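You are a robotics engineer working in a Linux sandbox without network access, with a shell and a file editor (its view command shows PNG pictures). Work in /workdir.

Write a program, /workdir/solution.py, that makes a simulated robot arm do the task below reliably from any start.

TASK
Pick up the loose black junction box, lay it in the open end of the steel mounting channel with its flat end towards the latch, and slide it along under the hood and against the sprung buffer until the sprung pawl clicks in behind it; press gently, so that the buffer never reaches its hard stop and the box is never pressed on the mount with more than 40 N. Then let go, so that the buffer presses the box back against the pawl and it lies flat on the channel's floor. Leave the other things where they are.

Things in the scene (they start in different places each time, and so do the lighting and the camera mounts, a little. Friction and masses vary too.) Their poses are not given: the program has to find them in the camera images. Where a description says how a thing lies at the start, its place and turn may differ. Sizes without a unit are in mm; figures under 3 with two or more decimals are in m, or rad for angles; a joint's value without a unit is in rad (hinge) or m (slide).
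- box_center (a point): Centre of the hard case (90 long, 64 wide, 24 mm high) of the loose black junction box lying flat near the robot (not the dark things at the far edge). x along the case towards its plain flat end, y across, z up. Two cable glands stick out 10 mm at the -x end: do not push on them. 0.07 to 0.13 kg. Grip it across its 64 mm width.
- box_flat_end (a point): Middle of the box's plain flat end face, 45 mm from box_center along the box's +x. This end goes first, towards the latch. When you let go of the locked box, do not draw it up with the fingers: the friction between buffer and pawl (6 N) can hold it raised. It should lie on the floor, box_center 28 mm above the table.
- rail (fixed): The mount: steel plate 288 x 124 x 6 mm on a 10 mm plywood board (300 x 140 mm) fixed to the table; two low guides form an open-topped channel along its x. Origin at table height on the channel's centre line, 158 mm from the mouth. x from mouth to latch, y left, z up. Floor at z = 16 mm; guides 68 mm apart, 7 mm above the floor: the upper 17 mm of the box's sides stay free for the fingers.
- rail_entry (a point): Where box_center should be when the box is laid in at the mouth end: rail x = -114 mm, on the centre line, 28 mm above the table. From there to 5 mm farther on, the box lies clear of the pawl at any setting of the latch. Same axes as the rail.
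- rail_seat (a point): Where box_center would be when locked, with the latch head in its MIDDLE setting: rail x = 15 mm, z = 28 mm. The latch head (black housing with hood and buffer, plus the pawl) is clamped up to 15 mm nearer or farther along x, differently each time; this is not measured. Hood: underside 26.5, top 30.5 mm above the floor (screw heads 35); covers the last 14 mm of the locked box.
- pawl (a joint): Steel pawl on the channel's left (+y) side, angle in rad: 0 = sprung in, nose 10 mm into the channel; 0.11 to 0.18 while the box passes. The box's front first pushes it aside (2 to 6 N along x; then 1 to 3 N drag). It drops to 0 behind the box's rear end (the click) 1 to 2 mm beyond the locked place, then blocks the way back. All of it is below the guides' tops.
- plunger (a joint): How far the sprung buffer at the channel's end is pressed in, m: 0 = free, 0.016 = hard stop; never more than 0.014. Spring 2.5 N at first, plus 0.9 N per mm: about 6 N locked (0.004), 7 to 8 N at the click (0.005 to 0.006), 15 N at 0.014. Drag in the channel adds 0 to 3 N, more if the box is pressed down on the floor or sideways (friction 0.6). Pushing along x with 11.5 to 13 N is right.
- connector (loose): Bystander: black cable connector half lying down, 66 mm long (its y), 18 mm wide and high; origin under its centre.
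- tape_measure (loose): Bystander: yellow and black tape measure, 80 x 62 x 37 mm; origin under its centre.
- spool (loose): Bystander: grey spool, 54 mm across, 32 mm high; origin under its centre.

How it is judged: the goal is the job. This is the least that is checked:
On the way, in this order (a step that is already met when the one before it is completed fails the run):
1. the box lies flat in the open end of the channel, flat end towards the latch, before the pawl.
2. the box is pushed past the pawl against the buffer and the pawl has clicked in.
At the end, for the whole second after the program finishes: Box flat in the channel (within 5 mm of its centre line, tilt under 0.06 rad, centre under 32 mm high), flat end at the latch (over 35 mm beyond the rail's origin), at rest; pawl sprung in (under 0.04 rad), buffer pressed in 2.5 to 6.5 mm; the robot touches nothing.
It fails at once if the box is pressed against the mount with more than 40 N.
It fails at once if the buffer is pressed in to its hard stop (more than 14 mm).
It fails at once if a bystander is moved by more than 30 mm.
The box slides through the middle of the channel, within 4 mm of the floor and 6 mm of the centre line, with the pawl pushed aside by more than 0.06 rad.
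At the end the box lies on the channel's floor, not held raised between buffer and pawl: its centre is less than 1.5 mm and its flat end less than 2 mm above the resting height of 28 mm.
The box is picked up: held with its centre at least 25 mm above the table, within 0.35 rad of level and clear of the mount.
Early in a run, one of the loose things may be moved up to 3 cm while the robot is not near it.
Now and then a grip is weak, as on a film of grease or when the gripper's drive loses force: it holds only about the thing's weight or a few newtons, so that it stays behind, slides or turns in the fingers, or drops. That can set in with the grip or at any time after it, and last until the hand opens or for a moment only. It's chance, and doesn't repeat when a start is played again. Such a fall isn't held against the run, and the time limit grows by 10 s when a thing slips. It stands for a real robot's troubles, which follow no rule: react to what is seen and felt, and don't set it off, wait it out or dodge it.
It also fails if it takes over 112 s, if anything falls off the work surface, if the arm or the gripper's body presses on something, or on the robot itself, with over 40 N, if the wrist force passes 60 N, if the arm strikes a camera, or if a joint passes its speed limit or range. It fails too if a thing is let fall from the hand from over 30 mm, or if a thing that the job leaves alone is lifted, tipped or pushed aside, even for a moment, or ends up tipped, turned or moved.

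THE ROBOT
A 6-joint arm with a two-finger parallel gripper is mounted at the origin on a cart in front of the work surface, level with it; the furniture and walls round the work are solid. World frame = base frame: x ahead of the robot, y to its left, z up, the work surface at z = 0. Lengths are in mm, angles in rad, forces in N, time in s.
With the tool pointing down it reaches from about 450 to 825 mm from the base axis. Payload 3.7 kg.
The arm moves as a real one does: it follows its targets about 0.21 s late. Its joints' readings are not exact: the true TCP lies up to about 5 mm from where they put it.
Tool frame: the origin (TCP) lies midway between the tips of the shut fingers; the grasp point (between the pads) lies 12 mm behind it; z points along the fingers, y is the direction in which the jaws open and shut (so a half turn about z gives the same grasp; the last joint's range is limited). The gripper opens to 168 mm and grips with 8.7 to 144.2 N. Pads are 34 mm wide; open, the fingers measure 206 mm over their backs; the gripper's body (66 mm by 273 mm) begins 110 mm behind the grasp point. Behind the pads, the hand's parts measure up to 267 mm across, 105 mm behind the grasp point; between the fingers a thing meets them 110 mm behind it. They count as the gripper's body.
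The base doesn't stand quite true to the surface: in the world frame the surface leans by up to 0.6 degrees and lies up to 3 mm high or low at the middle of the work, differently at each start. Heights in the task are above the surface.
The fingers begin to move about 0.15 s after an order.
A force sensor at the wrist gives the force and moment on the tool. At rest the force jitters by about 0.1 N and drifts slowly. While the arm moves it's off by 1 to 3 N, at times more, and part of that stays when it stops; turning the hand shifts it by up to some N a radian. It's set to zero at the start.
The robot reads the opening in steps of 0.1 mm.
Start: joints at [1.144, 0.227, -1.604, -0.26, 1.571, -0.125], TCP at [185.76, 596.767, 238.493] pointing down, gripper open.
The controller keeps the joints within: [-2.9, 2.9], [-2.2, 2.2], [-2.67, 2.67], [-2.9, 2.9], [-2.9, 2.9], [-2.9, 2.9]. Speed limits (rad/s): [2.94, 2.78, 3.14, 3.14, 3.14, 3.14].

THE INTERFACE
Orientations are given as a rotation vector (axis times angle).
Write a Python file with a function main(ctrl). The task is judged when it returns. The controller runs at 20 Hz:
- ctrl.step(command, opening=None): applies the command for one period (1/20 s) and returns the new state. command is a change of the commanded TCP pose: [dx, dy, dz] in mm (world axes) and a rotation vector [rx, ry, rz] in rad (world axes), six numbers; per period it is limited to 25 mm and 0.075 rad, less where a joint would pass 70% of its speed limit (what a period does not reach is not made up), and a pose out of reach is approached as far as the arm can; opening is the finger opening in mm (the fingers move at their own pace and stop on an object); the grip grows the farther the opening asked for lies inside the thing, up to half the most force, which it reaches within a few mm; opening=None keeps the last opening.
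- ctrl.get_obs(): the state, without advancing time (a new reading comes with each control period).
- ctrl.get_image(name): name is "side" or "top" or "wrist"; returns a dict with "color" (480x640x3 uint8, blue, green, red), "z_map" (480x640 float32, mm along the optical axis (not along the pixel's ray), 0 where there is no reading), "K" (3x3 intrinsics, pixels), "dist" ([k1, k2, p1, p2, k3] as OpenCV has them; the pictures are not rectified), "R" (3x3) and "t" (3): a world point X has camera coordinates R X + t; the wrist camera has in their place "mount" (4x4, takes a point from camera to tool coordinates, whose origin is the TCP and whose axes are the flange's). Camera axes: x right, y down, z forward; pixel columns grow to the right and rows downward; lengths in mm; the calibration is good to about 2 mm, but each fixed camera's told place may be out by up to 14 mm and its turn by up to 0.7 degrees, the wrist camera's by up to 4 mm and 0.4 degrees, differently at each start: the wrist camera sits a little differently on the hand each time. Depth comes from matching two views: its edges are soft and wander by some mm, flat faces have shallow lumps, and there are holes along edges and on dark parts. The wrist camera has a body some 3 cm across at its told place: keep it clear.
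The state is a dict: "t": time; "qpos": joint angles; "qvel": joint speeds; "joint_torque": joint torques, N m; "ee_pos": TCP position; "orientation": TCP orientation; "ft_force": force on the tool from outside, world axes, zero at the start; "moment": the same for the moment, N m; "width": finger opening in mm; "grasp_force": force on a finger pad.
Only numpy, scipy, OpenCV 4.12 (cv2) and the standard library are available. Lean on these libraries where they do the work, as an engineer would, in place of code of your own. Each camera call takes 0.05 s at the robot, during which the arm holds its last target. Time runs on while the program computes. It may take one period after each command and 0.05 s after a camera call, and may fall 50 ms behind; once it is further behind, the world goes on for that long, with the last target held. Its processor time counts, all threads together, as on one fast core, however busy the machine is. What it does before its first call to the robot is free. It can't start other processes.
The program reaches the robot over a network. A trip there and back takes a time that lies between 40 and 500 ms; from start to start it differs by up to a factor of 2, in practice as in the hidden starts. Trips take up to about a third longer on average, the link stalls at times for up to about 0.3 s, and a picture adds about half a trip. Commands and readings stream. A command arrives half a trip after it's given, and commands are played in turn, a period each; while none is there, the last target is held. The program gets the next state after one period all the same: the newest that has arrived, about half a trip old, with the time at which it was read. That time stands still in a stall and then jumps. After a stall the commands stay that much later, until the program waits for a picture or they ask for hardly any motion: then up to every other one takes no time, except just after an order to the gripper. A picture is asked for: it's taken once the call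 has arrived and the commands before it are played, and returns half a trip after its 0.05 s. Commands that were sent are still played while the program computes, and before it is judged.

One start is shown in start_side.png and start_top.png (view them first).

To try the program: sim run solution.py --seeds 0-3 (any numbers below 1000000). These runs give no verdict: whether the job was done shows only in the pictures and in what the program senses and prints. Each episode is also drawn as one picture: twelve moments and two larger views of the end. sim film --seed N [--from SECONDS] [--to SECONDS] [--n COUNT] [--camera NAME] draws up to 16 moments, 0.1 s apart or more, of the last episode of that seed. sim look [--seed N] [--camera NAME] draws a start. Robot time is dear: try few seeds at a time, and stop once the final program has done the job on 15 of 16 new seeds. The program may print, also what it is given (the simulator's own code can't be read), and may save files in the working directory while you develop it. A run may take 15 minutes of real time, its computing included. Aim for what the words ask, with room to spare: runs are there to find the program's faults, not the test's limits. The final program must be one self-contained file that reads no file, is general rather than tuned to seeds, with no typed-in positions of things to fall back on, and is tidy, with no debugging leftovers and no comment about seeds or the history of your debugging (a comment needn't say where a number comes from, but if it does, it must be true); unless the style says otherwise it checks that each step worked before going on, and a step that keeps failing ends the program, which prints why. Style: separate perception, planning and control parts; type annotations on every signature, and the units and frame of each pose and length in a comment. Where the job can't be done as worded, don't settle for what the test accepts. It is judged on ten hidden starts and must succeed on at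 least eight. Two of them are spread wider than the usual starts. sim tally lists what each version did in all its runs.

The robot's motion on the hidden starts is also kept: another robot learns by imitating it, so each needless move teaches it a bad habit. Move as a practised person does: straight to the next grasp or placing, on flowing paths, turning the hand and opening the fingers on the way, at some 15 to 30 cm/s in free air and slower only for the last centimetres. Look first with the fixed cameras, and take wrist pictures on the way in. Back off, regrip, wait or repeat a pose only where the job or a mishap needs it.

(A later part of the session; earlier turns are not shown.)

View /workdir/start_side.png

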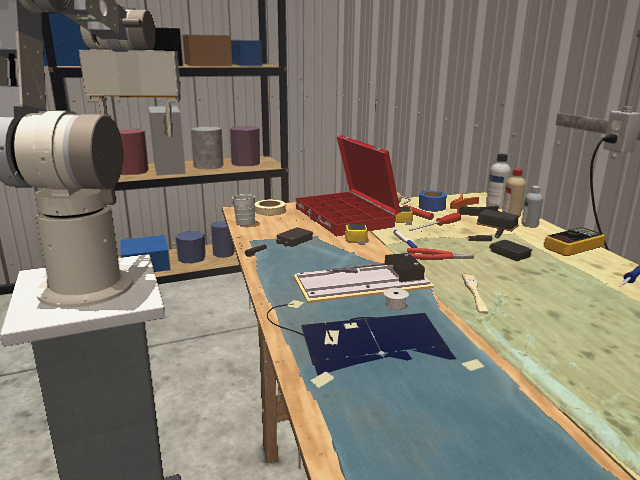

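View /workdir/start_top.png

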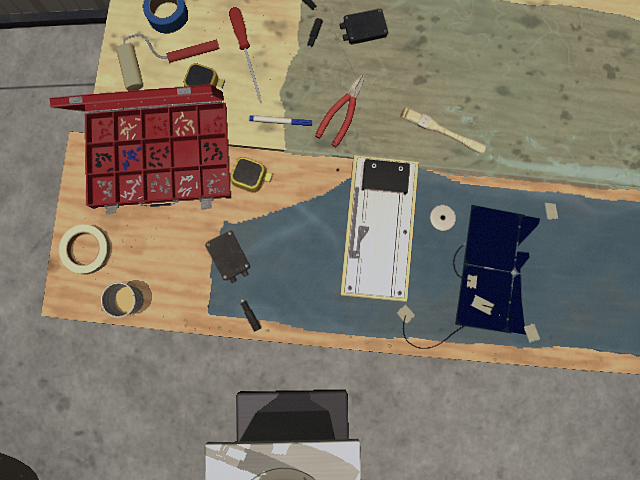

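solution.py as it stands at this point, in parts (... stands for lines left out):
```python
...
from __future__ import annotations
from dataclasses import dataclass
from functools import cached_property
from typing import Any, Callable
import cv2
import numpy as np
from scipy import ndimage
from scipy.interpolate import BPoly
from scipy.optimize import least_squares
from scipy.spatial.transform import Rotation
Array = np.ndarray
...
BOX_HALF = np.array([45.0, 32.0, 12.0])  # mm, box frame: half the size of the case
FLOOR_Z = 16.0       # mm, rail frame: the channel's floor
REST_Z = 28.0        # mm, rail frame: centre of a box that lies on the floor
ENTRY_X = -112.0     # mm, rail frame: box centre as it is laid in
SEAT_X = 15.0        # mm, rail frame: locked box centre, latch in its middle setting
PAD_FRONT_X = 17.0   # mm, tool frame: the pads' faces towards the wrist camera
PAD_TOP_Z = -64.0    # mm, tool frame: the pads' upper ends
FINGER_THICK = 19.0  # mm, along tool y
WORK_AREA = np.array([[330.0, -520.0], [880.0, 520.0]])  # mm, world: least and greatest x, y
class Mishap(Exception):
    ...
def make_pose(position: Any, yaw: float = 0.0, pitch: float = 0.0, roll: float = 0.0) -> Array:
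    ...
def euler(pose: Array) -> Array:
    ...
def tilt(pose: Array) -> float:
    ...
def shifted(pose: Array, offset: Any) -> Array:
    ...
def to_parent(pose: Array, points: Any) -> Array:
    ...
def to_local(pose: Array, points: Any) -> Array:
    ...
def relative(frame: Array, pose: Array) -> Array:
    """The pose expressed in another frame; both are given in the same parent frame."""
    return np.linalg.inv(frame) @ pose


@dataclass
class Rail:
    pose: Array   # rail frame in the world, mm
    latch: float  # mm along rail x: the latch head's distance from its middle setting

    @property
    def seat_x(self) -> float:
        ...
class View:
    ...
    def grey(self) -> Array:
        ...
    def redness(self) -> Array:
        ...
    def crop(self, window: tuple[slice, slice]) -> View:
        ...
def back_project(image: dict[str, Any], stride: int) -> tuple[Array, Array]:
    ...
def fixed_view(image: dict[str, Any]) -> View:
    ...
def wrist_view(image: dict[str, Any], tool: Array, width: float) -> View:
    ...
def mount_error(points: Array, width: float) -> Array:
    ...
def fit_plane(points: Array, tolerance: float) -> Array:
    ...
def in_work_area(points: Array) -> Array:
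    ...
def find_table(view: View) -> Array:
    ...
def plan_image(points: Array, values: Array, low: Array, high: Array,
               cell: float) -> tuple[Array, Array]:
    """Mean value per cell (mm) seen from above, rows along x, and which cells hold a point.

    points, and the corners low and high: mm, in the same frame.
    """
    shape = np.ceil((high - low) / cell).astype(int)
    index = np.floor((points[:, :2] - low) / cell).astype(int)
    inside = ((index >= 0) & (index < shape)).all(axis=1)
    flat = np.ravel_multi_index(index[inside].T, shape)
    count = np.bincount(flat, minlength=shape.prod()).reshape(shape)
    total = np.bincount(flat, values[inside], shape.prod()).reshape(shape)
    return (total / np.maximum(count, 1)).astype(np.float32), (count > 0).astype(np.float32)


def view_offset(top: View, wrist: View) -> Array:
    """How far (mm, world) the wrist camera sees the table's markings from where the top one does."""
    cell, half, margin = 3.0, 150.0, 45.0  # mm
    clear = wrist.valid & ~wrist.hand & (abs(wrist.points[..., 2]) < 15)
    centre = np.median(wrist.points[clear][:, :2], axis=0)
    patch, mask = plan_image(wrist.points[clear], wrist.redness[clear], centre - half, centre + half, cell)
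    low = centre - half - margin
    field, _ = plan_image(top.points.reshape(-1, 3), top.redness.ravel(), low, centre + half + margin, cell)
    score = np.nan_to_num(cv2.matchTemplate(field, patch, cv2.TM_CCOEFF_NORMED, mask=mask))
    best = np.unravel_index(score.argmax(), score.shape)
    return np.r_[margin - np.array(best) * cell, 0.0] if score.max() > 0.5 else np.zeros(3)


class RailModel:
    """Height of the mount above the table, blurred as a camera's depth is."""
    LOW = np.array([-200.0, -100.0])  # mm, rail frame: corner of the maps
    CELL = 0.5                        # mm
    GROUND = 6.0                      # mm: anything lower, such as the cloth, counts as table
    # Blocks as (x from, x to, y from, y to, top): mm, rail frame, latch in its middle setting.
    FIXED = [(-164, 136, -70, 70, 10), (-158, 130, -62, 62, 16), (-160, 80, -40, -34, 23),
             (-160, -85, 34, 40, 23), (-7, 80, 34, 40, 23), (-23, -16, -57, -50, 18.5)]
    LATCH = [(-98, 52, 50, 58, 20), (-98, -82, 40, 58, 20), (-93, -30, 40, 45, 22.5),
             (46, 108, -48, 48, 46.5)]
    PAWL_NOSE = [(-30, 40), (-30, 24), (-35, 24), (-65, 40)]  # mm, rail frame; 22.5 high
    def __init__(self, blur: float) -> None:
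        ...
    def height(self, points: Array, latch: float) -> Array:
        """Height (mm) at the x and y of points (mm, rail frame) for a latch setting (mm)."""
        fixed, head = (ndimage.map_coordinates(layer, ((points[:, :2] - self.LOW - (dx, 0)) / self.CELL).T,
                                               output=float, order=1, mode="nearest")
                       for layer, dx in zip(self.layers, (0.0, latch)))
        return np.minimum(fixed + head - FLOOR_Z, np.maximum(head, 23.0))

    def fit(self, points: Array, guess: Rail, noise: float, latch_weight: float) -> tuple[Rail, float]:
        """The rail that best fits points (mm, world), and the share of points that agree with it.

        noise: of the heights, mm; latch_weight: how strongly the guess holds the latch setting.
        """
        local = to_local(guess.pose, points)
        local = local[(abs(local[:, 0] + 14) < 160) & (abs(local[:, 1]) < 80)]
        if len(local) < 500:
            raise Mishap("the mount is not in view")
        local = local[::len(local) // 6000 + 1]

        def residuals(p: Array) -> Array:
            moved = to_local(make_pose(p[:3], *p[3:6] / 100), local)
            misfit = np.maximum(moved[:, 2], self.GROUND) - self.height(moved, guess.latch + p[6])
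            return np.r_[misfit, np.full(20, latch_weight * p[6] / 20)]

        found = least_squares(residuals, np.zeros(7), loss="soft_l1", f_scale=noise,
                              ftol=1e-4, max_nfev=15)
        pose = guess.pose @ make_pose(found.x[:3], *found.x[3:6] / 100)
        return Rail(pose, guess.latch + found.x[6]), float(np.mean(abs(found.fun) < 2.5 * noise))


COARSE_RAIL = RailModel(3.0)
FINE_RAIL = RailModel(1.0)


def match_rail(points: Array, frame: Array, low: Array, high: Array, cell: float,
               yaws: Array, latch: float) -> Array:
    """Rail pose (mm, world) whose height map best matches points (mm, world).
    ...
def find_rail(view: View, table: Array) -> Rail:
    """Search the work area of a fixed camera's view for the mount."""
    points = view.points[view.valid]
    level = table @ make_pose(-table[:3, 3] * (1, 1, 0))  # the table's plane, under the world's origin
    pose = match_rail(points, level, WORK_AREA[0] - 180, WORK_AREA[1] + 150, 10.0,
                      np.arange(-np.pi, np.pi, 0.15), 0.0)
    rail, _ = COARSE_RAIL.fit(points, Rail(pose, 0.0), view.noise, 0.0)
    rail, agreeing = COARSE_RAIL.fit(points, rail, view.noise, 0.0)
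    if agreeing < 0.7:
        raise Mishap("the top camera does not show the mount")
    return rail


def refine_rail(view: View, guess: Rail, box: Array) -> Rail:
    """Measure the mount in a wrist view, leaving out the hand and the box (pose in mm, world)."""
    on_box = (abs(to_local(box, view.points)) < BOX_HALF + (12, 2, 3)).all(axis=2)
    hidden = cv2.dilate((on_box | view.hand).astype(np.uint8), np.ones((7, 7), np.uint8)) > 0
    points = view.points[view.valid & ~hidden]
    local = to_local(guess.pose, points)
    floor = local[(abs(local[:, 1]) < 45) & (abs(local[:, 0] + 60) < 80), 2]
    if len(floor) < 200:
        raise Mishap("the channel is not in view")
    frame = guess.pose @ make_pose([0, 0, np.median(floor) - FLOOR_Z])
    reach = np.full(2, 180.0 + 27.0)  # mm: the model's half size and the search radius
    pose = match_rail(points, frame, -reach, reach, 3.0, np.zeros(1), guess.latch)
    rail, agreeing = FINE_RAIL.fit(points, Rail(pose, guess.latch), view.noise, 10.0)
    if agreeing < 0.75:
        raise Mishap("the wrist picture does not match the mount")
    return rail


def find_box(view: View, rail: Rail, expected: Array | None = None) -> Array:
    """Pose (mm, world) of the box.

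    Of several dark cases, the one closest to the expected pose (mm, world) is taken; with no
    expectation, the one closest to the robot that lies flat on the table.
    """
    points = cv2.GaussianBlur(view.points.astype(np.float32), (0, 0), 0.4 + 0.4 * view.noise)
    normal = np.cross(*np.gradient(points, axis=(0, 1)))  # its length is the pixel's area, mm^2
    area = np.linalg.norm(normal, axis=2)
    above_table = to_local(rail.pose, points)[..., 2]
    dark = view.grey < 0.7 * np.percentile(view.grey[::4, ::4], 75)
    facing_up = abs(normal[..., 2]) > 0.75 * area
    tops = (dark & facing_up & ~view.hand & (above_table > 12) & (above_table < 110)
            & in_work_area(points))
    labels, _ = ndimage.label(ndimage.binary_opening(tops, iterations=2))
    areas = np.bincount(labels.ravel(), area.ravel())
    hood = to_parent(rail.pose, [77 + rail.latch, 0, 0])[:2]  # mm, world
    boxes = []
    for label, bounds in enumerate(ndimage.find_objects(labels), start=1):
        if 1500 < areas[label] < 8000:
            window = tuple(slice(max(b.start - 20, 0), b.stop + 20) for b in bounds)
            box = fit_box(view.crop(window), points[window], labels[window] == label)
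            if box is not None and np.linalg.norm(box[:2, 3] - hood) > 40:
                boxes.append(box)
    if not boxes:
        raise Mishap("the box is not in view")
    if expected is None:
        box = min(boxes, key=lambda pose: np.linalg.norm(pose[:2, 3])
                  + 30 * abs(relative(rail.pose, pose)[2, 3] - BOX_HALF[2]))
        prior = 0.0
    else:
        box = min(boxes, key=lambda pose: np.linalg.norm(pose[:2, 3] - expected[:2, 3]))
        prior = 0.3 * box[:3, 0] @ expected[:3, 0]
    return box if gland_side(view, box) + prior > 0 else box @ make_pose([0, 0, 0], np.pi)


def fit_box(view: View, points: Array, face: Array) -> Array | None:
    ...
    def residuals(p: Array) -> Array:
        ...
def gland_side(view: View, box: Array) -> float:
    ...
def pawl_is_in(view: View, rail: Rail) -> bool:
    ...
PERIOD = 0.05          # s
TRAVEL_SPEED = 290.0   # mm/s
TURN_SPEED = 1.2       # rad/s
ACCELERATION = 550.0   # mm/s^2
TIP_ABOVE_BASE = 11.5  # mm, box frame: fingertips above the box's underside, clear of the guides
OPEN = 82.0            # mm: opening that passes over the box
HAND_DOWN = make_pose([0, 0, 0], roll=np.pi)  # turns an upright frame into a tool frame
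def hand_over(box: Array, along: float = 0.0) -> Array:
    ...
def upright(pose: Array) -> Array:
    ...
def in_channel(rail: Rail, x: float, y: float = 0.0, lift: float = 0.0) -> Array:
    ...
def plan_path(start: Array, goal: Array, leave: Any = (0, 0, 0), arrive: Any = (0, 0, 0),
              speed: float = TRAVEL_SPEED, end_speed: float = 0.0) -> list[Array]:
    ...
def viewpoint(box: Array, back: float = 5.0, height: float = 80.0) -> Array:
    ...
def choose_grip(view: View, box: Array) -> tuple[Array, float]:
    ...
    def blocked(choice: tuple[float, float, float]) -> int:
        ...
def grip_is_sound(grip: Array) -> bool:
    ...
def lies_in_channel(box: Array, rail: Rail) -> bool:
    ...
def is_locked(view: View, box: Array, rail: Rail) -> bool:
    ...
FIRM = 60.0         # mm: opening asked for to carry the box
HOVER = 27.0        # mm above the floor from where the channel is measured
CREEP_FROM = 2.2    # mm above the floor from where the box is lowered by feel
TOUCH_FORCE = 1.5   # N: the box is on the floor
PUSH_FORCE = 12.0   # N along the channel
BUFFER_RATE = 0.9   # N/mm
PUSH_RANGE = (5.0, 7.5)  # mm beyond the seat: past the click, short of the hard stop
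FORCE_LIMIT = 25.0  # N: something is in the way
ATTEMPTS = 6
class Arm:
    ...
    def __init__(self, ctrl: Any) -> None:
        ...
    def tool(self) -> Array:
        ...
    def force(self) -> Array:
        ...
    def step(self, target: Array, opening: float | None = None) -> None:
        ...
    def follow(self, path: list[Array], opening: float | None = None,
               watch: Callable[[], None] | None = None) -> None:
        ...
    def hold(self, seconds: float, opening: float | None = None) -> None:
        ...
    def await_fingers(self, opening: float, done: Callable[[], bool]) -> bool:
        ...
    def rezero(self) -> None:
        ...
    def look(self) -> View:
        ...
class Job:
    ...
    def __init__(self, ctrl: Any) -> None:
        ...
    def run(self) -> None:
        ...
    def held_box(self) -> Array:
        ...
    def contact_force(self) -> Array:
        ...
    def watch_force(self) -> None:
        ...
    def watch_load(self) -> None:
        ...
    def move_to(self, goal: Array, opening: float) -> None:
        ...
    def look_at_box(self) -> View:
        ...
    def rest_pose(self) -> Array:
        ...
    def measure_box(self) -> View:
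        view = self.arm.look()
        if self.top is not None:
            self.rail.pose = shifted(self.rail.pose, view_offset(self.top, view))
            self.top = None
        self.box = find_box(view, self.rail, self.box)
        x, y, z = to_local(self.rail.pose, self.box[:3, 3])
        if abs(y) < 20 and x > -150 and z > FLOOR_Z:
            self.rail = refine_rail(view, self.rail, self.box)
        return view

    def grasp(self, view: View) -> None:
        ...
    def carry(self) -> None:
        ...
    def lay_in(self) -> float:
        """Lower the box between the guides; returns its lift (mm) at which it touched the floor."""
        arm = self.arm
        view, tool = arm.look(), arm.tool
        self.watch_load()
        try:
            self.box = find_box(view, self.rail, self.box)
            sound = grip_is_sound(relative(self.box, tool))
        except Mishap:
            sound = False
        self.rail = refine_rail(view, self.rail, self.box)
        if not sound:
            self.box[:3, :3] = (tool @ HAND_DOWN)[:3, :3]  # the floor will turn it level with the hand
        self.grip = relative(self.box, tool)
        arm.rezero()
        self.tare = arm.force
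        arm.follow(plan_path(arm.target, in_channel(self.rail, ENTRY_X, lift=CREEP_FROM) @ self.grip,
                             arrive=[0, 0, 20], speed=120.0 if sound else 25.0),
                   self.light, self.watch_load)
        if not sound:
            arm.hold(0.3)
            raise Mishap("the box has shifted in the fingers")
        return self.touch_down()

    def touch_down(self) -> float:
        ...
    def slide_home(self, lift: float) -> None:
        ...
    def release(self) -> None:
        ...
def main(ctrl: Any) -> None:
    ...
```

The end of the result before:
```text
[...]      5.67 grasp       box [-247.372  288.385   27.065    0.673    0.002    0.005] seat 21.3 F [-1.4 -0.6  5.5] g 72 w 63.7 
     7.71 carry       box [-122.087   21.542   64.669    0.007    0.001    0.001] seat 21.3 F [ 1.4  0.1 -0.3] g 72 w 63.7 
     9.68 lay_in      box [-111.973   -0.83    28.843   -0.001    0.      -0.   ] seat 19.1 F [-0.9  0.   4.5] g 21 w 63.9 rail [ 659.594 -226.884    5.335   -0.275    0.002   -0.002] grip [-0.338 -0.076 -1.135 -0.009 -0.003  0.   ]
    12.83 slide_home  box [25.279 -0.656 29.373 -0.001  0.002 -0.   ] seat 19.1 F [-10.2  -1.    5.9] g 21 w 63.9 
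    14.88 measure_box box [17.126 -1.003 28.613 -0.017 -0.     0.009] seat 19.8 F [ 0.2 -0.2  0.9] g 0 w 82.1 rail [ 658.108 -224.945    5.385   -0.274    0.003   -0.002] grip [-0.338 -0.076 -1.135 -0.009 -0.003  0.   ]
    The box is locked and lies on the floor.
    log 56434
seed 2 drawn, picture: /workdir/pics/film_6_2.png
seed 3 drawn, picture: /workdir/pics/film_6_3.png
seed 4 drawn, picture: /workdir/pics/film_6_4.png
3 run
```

```bash
cd /workdir; cat > res.py <<'E'
from solution import *
import pickle,sys
np.set_printoptions(precision=3,suppress=True,linewidth=200)
def sh(p): return np.r_[p[:3,3],euler(p)]
def tool(o):
    t=make_pose(o['ee_pos']);t[:3,:3]=Rotation.from_rotvec(o['orientation']).as_matrix();return t
rows=[]
def draw(v,rail,cell):
    P=to_local(rail.pose,v.points[v.valid&~v.hand]);lo=np.array([-175,-85.]);hi=np.array([150,85.])
    r,m=plan_image(P,np.maximum(P[:,2],6)-FINE_RAIL.height(P,rail.latch),lo,hi,cell)
    h,m=plan_image(P,P[:,2],lo,hi,cell)
    out=[]
    for a in (np.clip(128+r*25,0,255),np.clip(h*8-20,0,255)):
        c=cv2.applyColorMap(a.astype(np.uint8),cv2.COLORMAP_TURBO);c[m==0]=0
        out.append(cv2.resize(c[::-1,::-1],(340,650),interpolation=cv2.INTER_NEAREST))
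    return np.hstack(out)
for k in sys.argv[1:]:
    log,pics=pickle.load(open('data/r%s.pkl'%k,'rb'))
    top=fixed_view(pics[0][1]);rail=find_rail(top,find_table(top));box=find_box(top,rail);print(k,sh(rail.pose),rail.latch)
    row=[draw(top,rail,2.5)]
    vs=[(wrist_view(im,tool(o),o['width']),o) for n,im,o,_ in pics[1:] if n=='wrist']
    rail.pose=shifted(rail.pose,view_offset(top,vs[0][0]));print(sh(rail.pose))
    for v,o in vs[1:3]:
        box=find_box(v,rail,tool(o)@HAND_DOWN);rail=refine_rail(v,rail,box);print(sh(rail.pose),rail.latch,to_parent(rail.pose,[rail.seat_x,0,0]),sh(relative(rail.pose,box)));row.append(draw(v,rail,1.6))
    rows.append(np.hstack(row))
cv2.imwrite('m.png',np.vstack(rows))
E
python3 res.py 51685 71590 56434
```

View /workdir/m.png

```text
51685 [619.434 -78.962   6.026  -0.258  -0.003   0.018] 6.976531190274011
[613.434 -84.962   6.026  -0.258  -0.003   0.018]
[610.153 -85.598   1.584  -0.277  -0.004   0.005] 4.289586250771041 [628.709 -90.867   1.66 ] [-109.866   -0.923   60.106    0.018    0.003    0.013]
[609.664 -84.091   1.691  -0.278  -0.002   0.005] 4.106249574121286 [628.039 -89.327   1.738] [18.488 -2.336 28.442 -0.004 -0.001  0.001]
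71590 [ 561.974 -207.994    2.27    -0.065   -0.003   -0.008] -14.156582765139706
[ 564.974 -198.994    2.27    -0.065   -0.003   -0.008]
[ 563.025 -200.091   -1.152   -0.075   -0.013    0.004] -6.606203212309652 [ 571.394 -200.718   -1.04 ] [-108.802    1.27    59.474    0.001    0.011   -0.009]
[ 558.996 -197.452   -0.151   -0.078   -0.011    0.006] -9.570939335949024 [ 564.408 -197.875   -0.093] [ 3.618 -1.044 28.604 -0.016 -0.004  0.004]
56434 [ 644.957 -220.274  -10.464   -0.276    0.002   -0.002] 6.257240369654349
[ 656.957 -226.274  -10.464   -0.276    0.002   -0.002]
[ 659.594 -226.884    5.335   -0.275    0.002   -0.002] 4.088801479725564 [ 677.967 -232.065    5.294] [-114.035    0.273   39.494    0.008    0.003    0.   ]
[ 658.108 -224.945    5.385   -0.274    0.003   -0.002] 4.757428910867436 [ 677.13  -230.288    5.316] [17.126 -1.003 28.613 -0.017 -0.     0.009]
```

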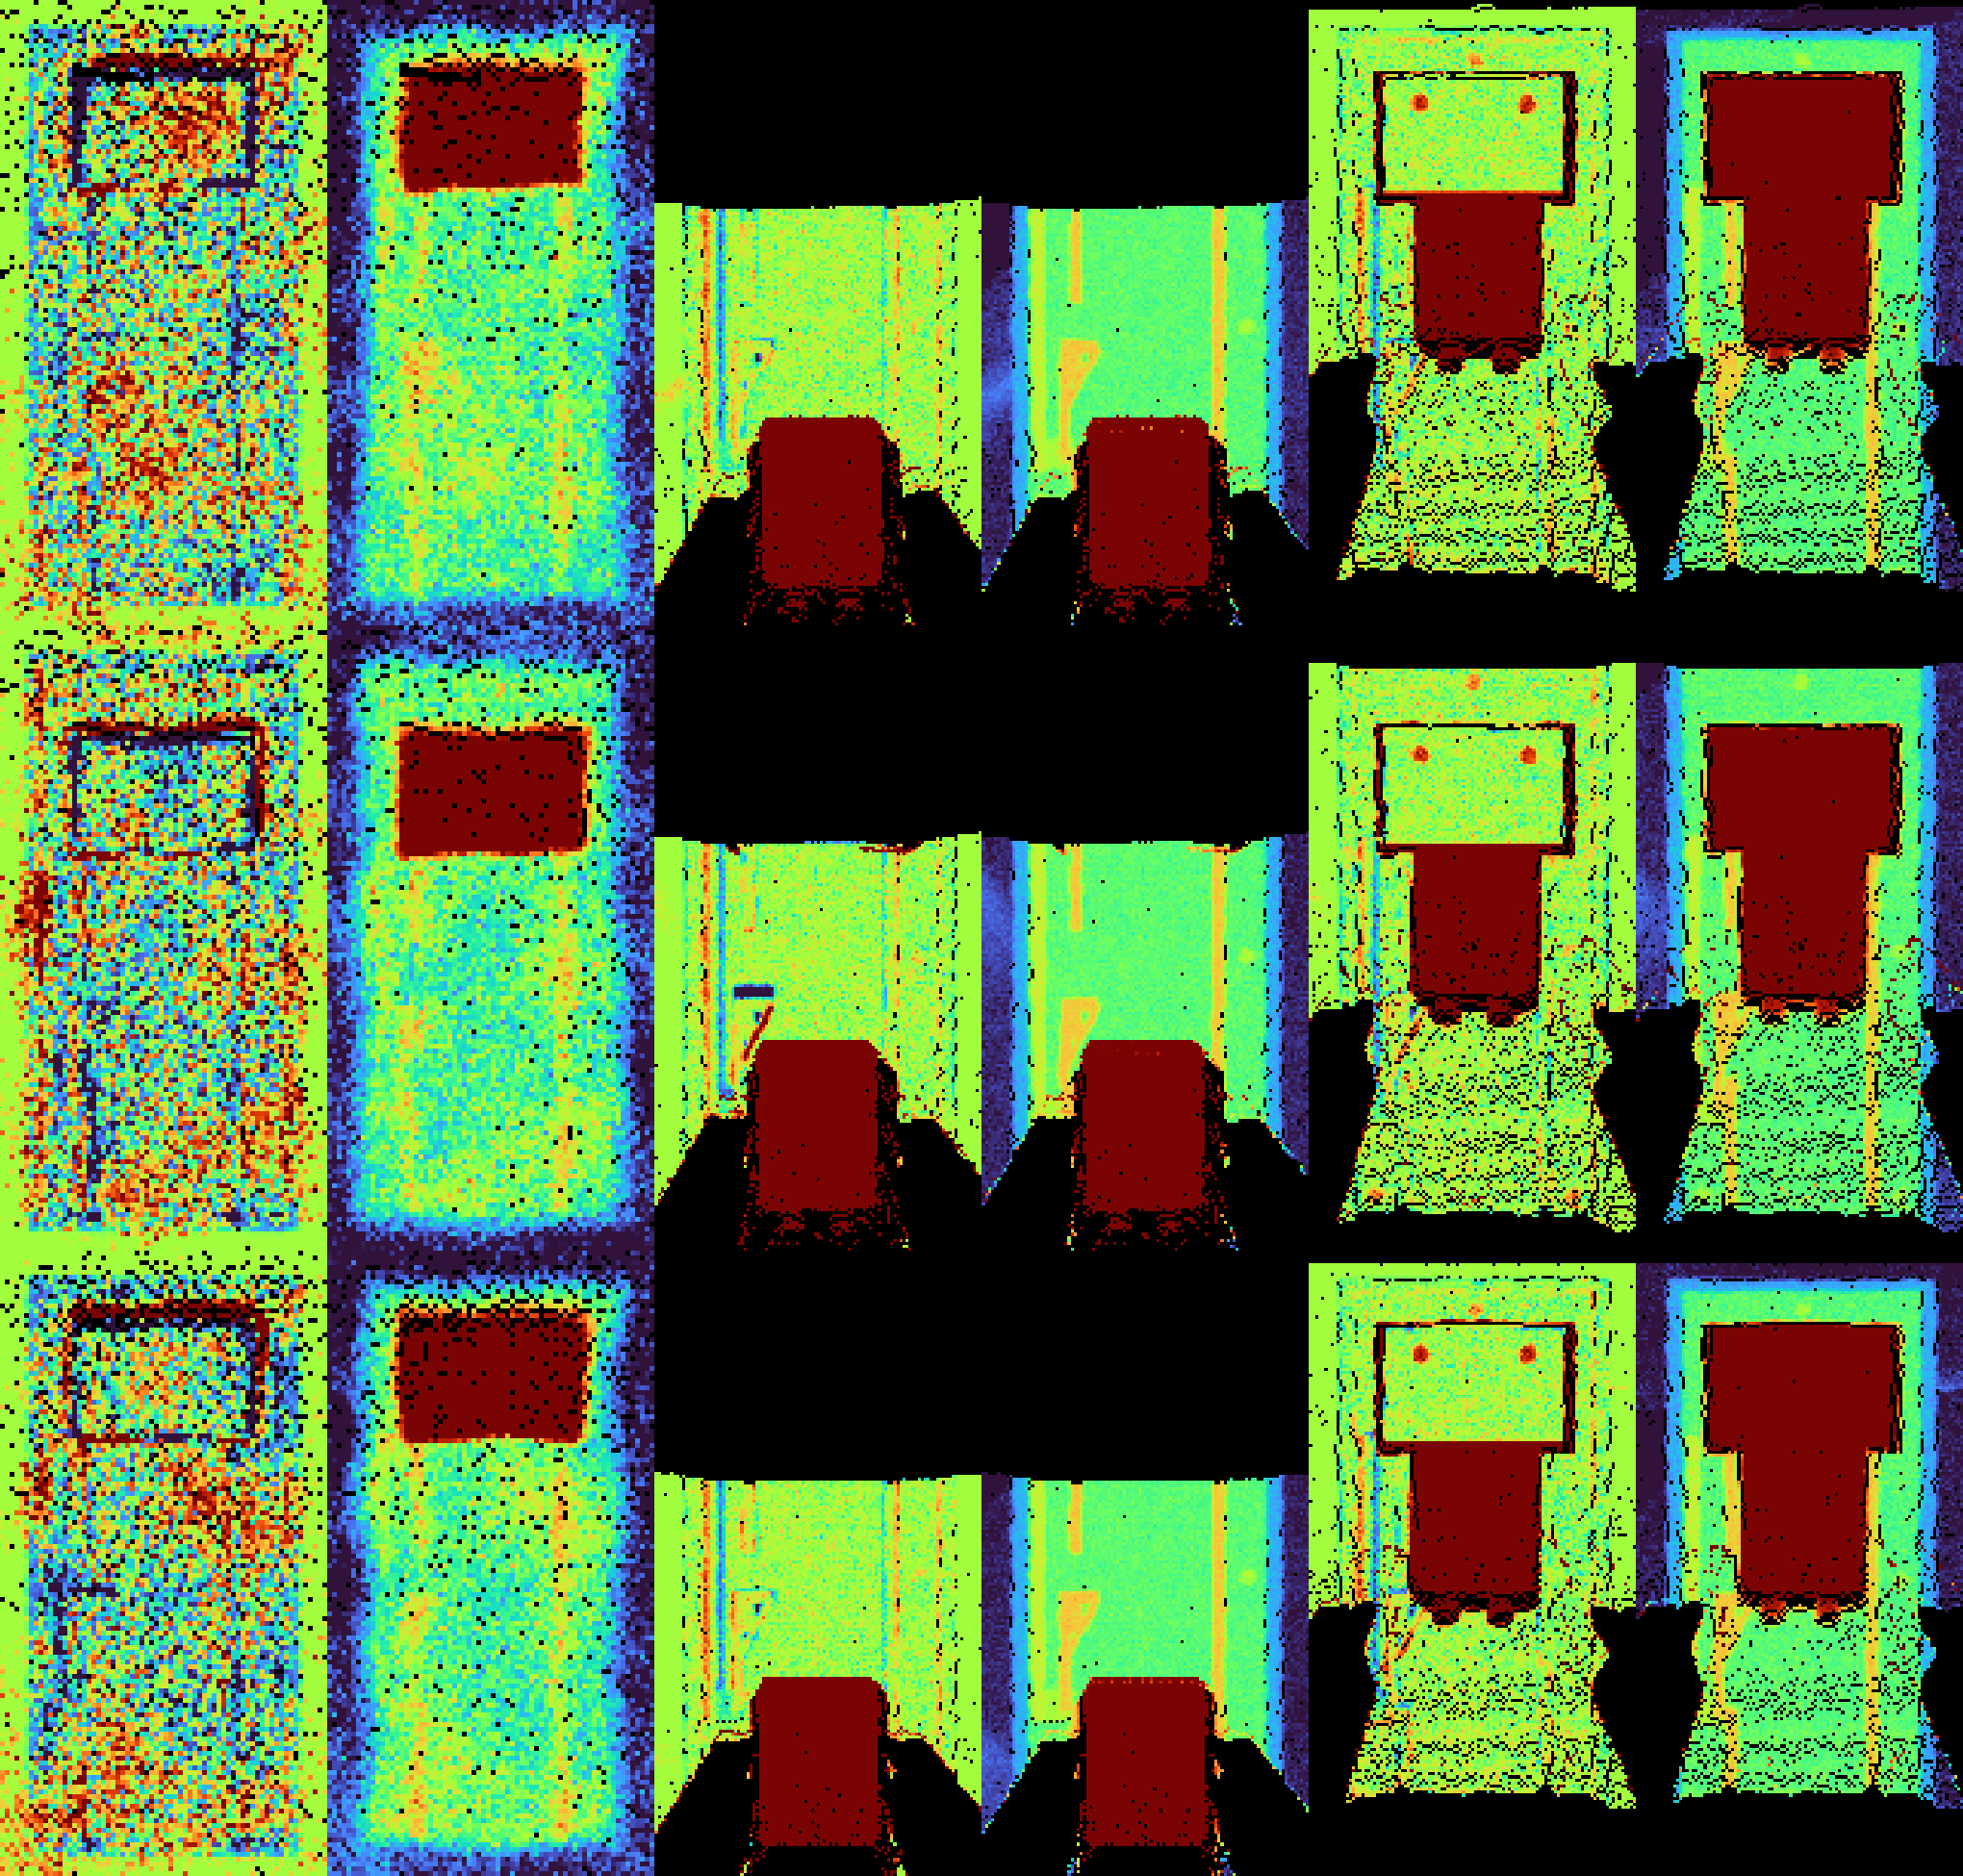

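```bash
cd /workdir; python3 - <<'E'
s=open('part1.py').read()
s=s.replace("(-98, 52, 50, 58, 20), (-98, -82, 40, 58, 20), (-93, -30, 40, 45, 22.5)","(-98, 52, 52, 60, 20), (-98, -82, 40, 60, 20), (-93, -30, 40, 46, 22.5)")
s=s.replace('''    latch: float  # mm along rail x: the latch head's distance from its middle setting
''','''    latch: float  # mm along rail x: the latch head's distance from its middle setting
    measured: bool = False  # seen from close by
''')
a=s.index("    def fit(self");b=s.index("COARSE_RAIL =")
s=s[:a]+'''    def fit(self, points: Array, guess: Rail, noise: float) -> tuple[Rail, float]:
        """The rail that best fits points (mm, world), and the share of points that agree with it.

        noise: of the heights, mm. Of a rail already measured, only the height and lean are fitted.
        """
        local = to_local(guess.pose, points)
        local = local[(abs(local[:, 0] + 14) < 160) & (abs(local[:, 1]) < 80)]
        if len(local) < 500:
            raise Mishap("the mount is not in view")
        local = local[::len(local) // 9000 + 1]
        # Rows turn the unknowns into x, y, z (mm), yaw, pitch, roll (rad) and latch (mm).
        free = np.diag([1, 1, 1, 0.01, 0.01, 0.01, 1])[[2, 4, 5] if guess.measured else slice(None)]

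        def residuals(unknowns: Array) -> Array:
            p = unknowns @ free
            moved = to_local(make_pose(p[:3], *p[3:6]), local)
            return np.maximum(moved[:, 2], self.GROUND) - self.height(moved, guess.latch + p[6])

        found = least_squares(residuals, np.zeros(len(free)), loss="soft_l1", f_scale=noise,
                              ftol=1e-4, max_nfev=15)
        change = found.x @ free
        return (Rail(guess.pose @ make_pose(change[:3], *change[3:6]), guess.latch + change[6]),
                float(np.mean(abs(found.fun) < 2.5 * noise)))


'''+s[b:]
s=s.replace(", view.noise, 0.0)",", view.noise)")
a=s.index("def refine_rail");b=s.index("def find_box")
s=s[:a]+'''def refine_rail(view: View, guess: Rail) -> Rail:
    """Measure the mount in a wrist view by its low parts: plate, guides and pawl."""
    x, y, z = np.moveaxis(to_local(guess.pose, view.points), 2, 0)
    floor = z[view.valid & (abs(y) < 50) & (abs(x + 60) < 80) & (abs(z - FLOOR_Z) < 15)]
    if len(floor) < 200:
        raise Mishap("the channel is not in view")
    floor_z = np.median(floor)  # mm, in the guessed rail frame
    hidden = ndimage.binary_dilation((z > floor_z + 12) | view.hand, iterations=4)
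    points = view.points[view.valid & ~hidden & (x < 36 + guess.latch)]
    pose = guess.pose @ make_pose([0, 0, floor_z - FLOOR_Z])
    if not guess.measured:
        reach = np.full(2, 180.0 + 21.0)  # mm: the model's half size and the search radius
        pose = match_rail(points, pose, -reach, reach, 3.0, np.zeros(1), guess.latch)
    rail, agreeing = FINE_RAIL.fit(points, Rail(pose, guess.latch, guess.measured), view.noise)
    if agreeing < 0.75 or abs(rail.latch - guess.latch) > 8:
        raise Mishap("the wrist picture does not match the mount")
    rail.measured = True
    return rail


'''+s[b:]
a=s.index("def view_offset");b=s.index("class RailModel")
s=s[:a]+'''def view_offset(top: View, wrist: View) -> Array:
    """How far (mm, world) the wrist camera sees the table and its markings from where the top one does."""
    cell, half, margin = 3.0, 150.0, 45.0  # mm
    clear = wrist.valid & ~wrist.hand & (abs(wrist.points[..., 2]) < 15)
    near, far = wrist.points[clear], top.points.reshape(-1, 3)
    centre = np.median(near[:, :2], axis=0)
    low, high = centre - half, centre + half
    patch, seen = plan_image(near, wrist.redness[clear], low, high, cell)
    field, _ = plan_image(far, top.redness.ravel(), low - margin, high + margin, cell)
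    score = np.nan_to_num(cv2.matchTemplate(field, patch, cv2.TM_CCOEFF_NORMED, mask=seen))
    best = np.array(np.unravel_index(score.argmax(), score.shape))
    shift = margin - best * cell if score.max() > 0.5 else np.zeros(2)
    rise = (plan_image(near, near[:, 2], low, high, cell)[0]
            - plan_image(far, far[:, 2], low - shift, high - shift, cell)[0])
    return np.r_[shift, np.median(rise[seen > 0])]


'''+s[b:]
s=s.replace("shape = np.ceil((high - low) / cell)","shape = np.round((high - low) / cell)")
open('part1.py','w').write(s)
s=open('part2.py').read()
s=s.replace("refine_rail(view, self.rail, self.box)","refine_rail(view, self.rail)")
open('part2.py','w').write(s)
E
cat part1.py part2.py > solution.py; sed -i 's/refine_rail(v,rail,box)/refine_rail(v,rail)/' res.py; python3 res.py 56079 51685 71590 56434
cat > prof.py <<'E'
exec(open('res.py').read().split('rows=[]')[0])
A=[];B=[]
for k in sys.argv[1:]:
    log,pics=pickle.load(open('data/r%s.pkl'%k,'rb'))
    top=fixed_view(pics[0][1]);rail=find_rail(top,find_table(top))
    vs=[wrist_view(im,tool(o),o['width']) for n,im,o,_ in pics[1:] if n=='wrist']
    rail.pose=shifted(rail.pose,view_offset(top,vs[0]))
    for v,L in zip(vs[1:3],(A,B)):
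        rail=refine_rail(v,rail);P=to_local(rail.pose,v.points[v.valid&~v.hand]);L.append(np.c_[P,P[:,0]-rail.latch])
A=np.vstack(A);B=np.vstack(B)
def pr(n,S,c,r): print(n,' '.join('%d:%.1f'%(y,np.median(S[abs(S[:,c]-y)<.5,2])) for y in r if (abs(S[:,c]-y)<.5).any()))
pr('y',A[(A[:,0]>0)&(A[:,0]<20)],1,list(range(-74,-30))+list(range(30,75)))
pr('guide x',A[abs(A[:,1]-37)<1.5],0,range(-12,-2))
pr('catch',A[abs(A[:,1]-37)<5],3,range(-35,-25))
pr('pawl y',A[abs(A[:,3]+33)<1],1,range(20,50))
pr('pawl y-50',A[abs(A[:,3]+50)<1],1,range(26,50))
pr('hood y',B[abs(B[:,3]-70)<10],1,list(range(-56,-42))+list(range(42,56)))
pr('hood x',B[abs(abs(B[:,1])-43)<3],3,list(range(40,52))+list(range(102,114)))
pr('far',B[abs(B[:,1]-20)<10],0,range(124,142))
pr('near',B[abs(B[:,1])<20],0,range(-170,-150))
E
python3 prof.py 56079 51685 71590 56434
```

```text
56079 [581.784 -66.592  -8.482   0.081   0.012   0.005] -5.131485032568798
[593.784 -84.592  -1.343   0.081   0.012   0.005]
[592.331 -87.647   2.143   0.072   0.004   0.   ] -5.484982901122651 [601.821 -86.962   2.11 ] [-109.752    3.299   48.903    0.009   -0.001   -0.001]
[592.331 -87.647   2.146   0.072   0.008   0.002] -5.484982901122651 [601.821 -86.962   2.07 ] [ 8.058  1.155 28.693 -0.003 -0.005  0.002]
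51685 [619.43  -79.091   5.958  -0.257  -0.003   0.018] 6.9458936476825945
[613.43  -85.091  -0.312  -0.257  -0.003   0.018]
[610.683 -85.875   1.589  -0.276  -0.005   0.005] 3.5428107936369844 [628.525 -90.927   1.675] [-110.408   -0.739   60.184    0.017    0.004    0.013]
[610.684 -85.875   1.556  -0.276  -0.002   0.005] 3.5428107936369844 [628.525 -90.927   1.586] [16.993 -0.941 28.587 -0.006 -0.002  0.001]
71590 [ 562.104 -207.999    2.282   -0.065   -0.003   -0.009] -14.30353508917992
[ 565.104 -198.999    1.854   -0.065   -0.003   -0.009]
[ 561.894 -200.116   -1.175   -0.075   -0.014    0.004] -11.743046028899661 [ 565.142 -200.359   -1.13 ] [-107.644    1.418   59.539    0.001    0.012   -0.009]
[ 561.882 -200.119   -0.313   -0.075   -0.009    0.008] -11.743046028899661 [ 565.13  -200.362   -0.282] [ 0.504  1.439 28.782 -0.019 -0.005  0.003]
56434 [ 644.962 -220.271  -10.434   -0.275    0.002   -0.003] 6.128316026625742
[ 656.962 -226.271    3.584   -0.275    0.002   -0.003]
[ 659.979 -227.112    5.331   -0.274    0.002   -0.002] 3.7096864010050936 [ 677.991 -232.174    5.301] [-114.443    0.497   39.565    0.007    0.003    0.   ]
[ 659.979 -227.112    5.167   -0.274    0.006   -0.001] 3.7096864010050936 [ 677.99  -232.175    5.063] [14.68   0.608 28.855 -0.017 -0.002  0.008]
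y -74:3.2 -73:3.2 -72:4.0 -71:5.2 -70:7.6 -69:9.1 -68:9.7 -67:9.9 -66:9.9 -65:9.9 -64:10.8 -63:11.7 -62:14.7 -61:15.4 -60:15.9 -59:15.7 -58:15.9 -57:15.9 -56:15.8 -55:15.8 -54:15.9 -53:15.9 -52:15.9 -51:15.8 -50:15.8 -49:15.8 -48:15.7 -47:16.0 -46:15.9 -45:15.9 -44:16.0 -43:16.0 -42:16.5 -41:18.8 -40:21.1 -39:22.8 -38:22.9 -37:22.9 -36:23.0 -35:22.4 -34:18.2 -33:16.0 -32:15.8 -31:15.9 30:16.0 31:15.8 32:15.9 33:15.8 34:19.7 35:22.8 36:22.9 37:23.1 38:23.1 39:22.8 40:20.9 41:17.5 42:16.2 43:16.3 44:15.9 45:16.2 46:16.1 47:16.0 48:16.0 49:16.1 50:16.1 51:16.3 52:16.2 53:17.8 54:19.7 55:20.0 56:20.1 57:20.1 58:20.1 59:19.6 60:17.7 61:15.7 62:13.9 63:11.3 64:10.3 65:10.0 66:10.0 67:10.1 68:9.8 69:8.9 70:7.1 71:5.7 72:4.1 73:3.9 74:3.9
guide x -12:16.4 -11:16.4 -10:16.5 -9:16.1 -8:16.5 -7:19.1 -6:22.8 -5:23.1 -4:22.9 -3:23.2
catch -35:23.2 -34:23.0 -33:23.0 -32:23.0 -31:23.0 -30:18.9 -29:16.5 -28:16.1 -27:16.3 -26:16.5
pawl y 20:16.3 21:15.7 22:16.1 23:15.9 24:16.2 25:18.7 26:21.8 27:23.0 28:22.7 29:23.5 30:23.1 31:22.9 32:22.9 33:23.0 34:23.0 35:23.1 36:22.9 37:23.4 38:23.0 39:23.3 40:22.8 41:22.7 42:22.6 43:23.2 44:21.6 45:21.6 46:17.6 47:17.0 48:16.1 49:16.5
pawl y-50 26:16.1 27:16.4 28:16.1 29:15.7 30:15.7 31:16.5 32:17.8 33:21.5 34:23.1 35:23.6 36:23.2 37:22.7 38:22.9 39:22.6 40:22.6 41:23.3 42:22.9 43:23.3 44:22.9 45:20.1 46:19.0 47:16.3 48:15.8 49:15.3
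hood y -56:16.0 -55:16.1 -54:16.1 -53:16.4 -52:17.4 -51:20.8 -50:23.6 -49:29.9 -48:32.9 -47:37.4 -46:41.3 -45:44.9 -44:46.4 -43:46.7 42:46.7 43:46.5 44:46.9 45:46.8 46:46.6 47:46.1 48:44.3 49:40.5 50:35.3 51:27.6 52:24.6 53:20.6 54:17.0 55:16.2
hood x 40:19.0 41:23.6 42:31.8 43:41.0 44:45.6 45:46.1 46:46.0 47:46.5 48:46.6 49:46.6 50:46.7 51:46.6 102:47.1 103:46.5 104:46.0 105:46.2 106:45.5 107:36.8 108:25.3 109:26.4 110:17.0 111:16.4 112:16.1 113:16.3
far 124:16.0 125:16.1 126:16.1 127:16.2 128:16.1 129:12.0 130:10.0 131:10.4 132:10.1 133:9.6 134:7.4 135:5.2 136:3.2 137:1.4 138:2.4 139:3.0 140:3.1 141:2.7
near -159:15.5 -158:16.1 -157:15.3 -156:16.3 -155:15.8 -154:16.4 -153:15.7 -152:16.8 -151:16.0
```

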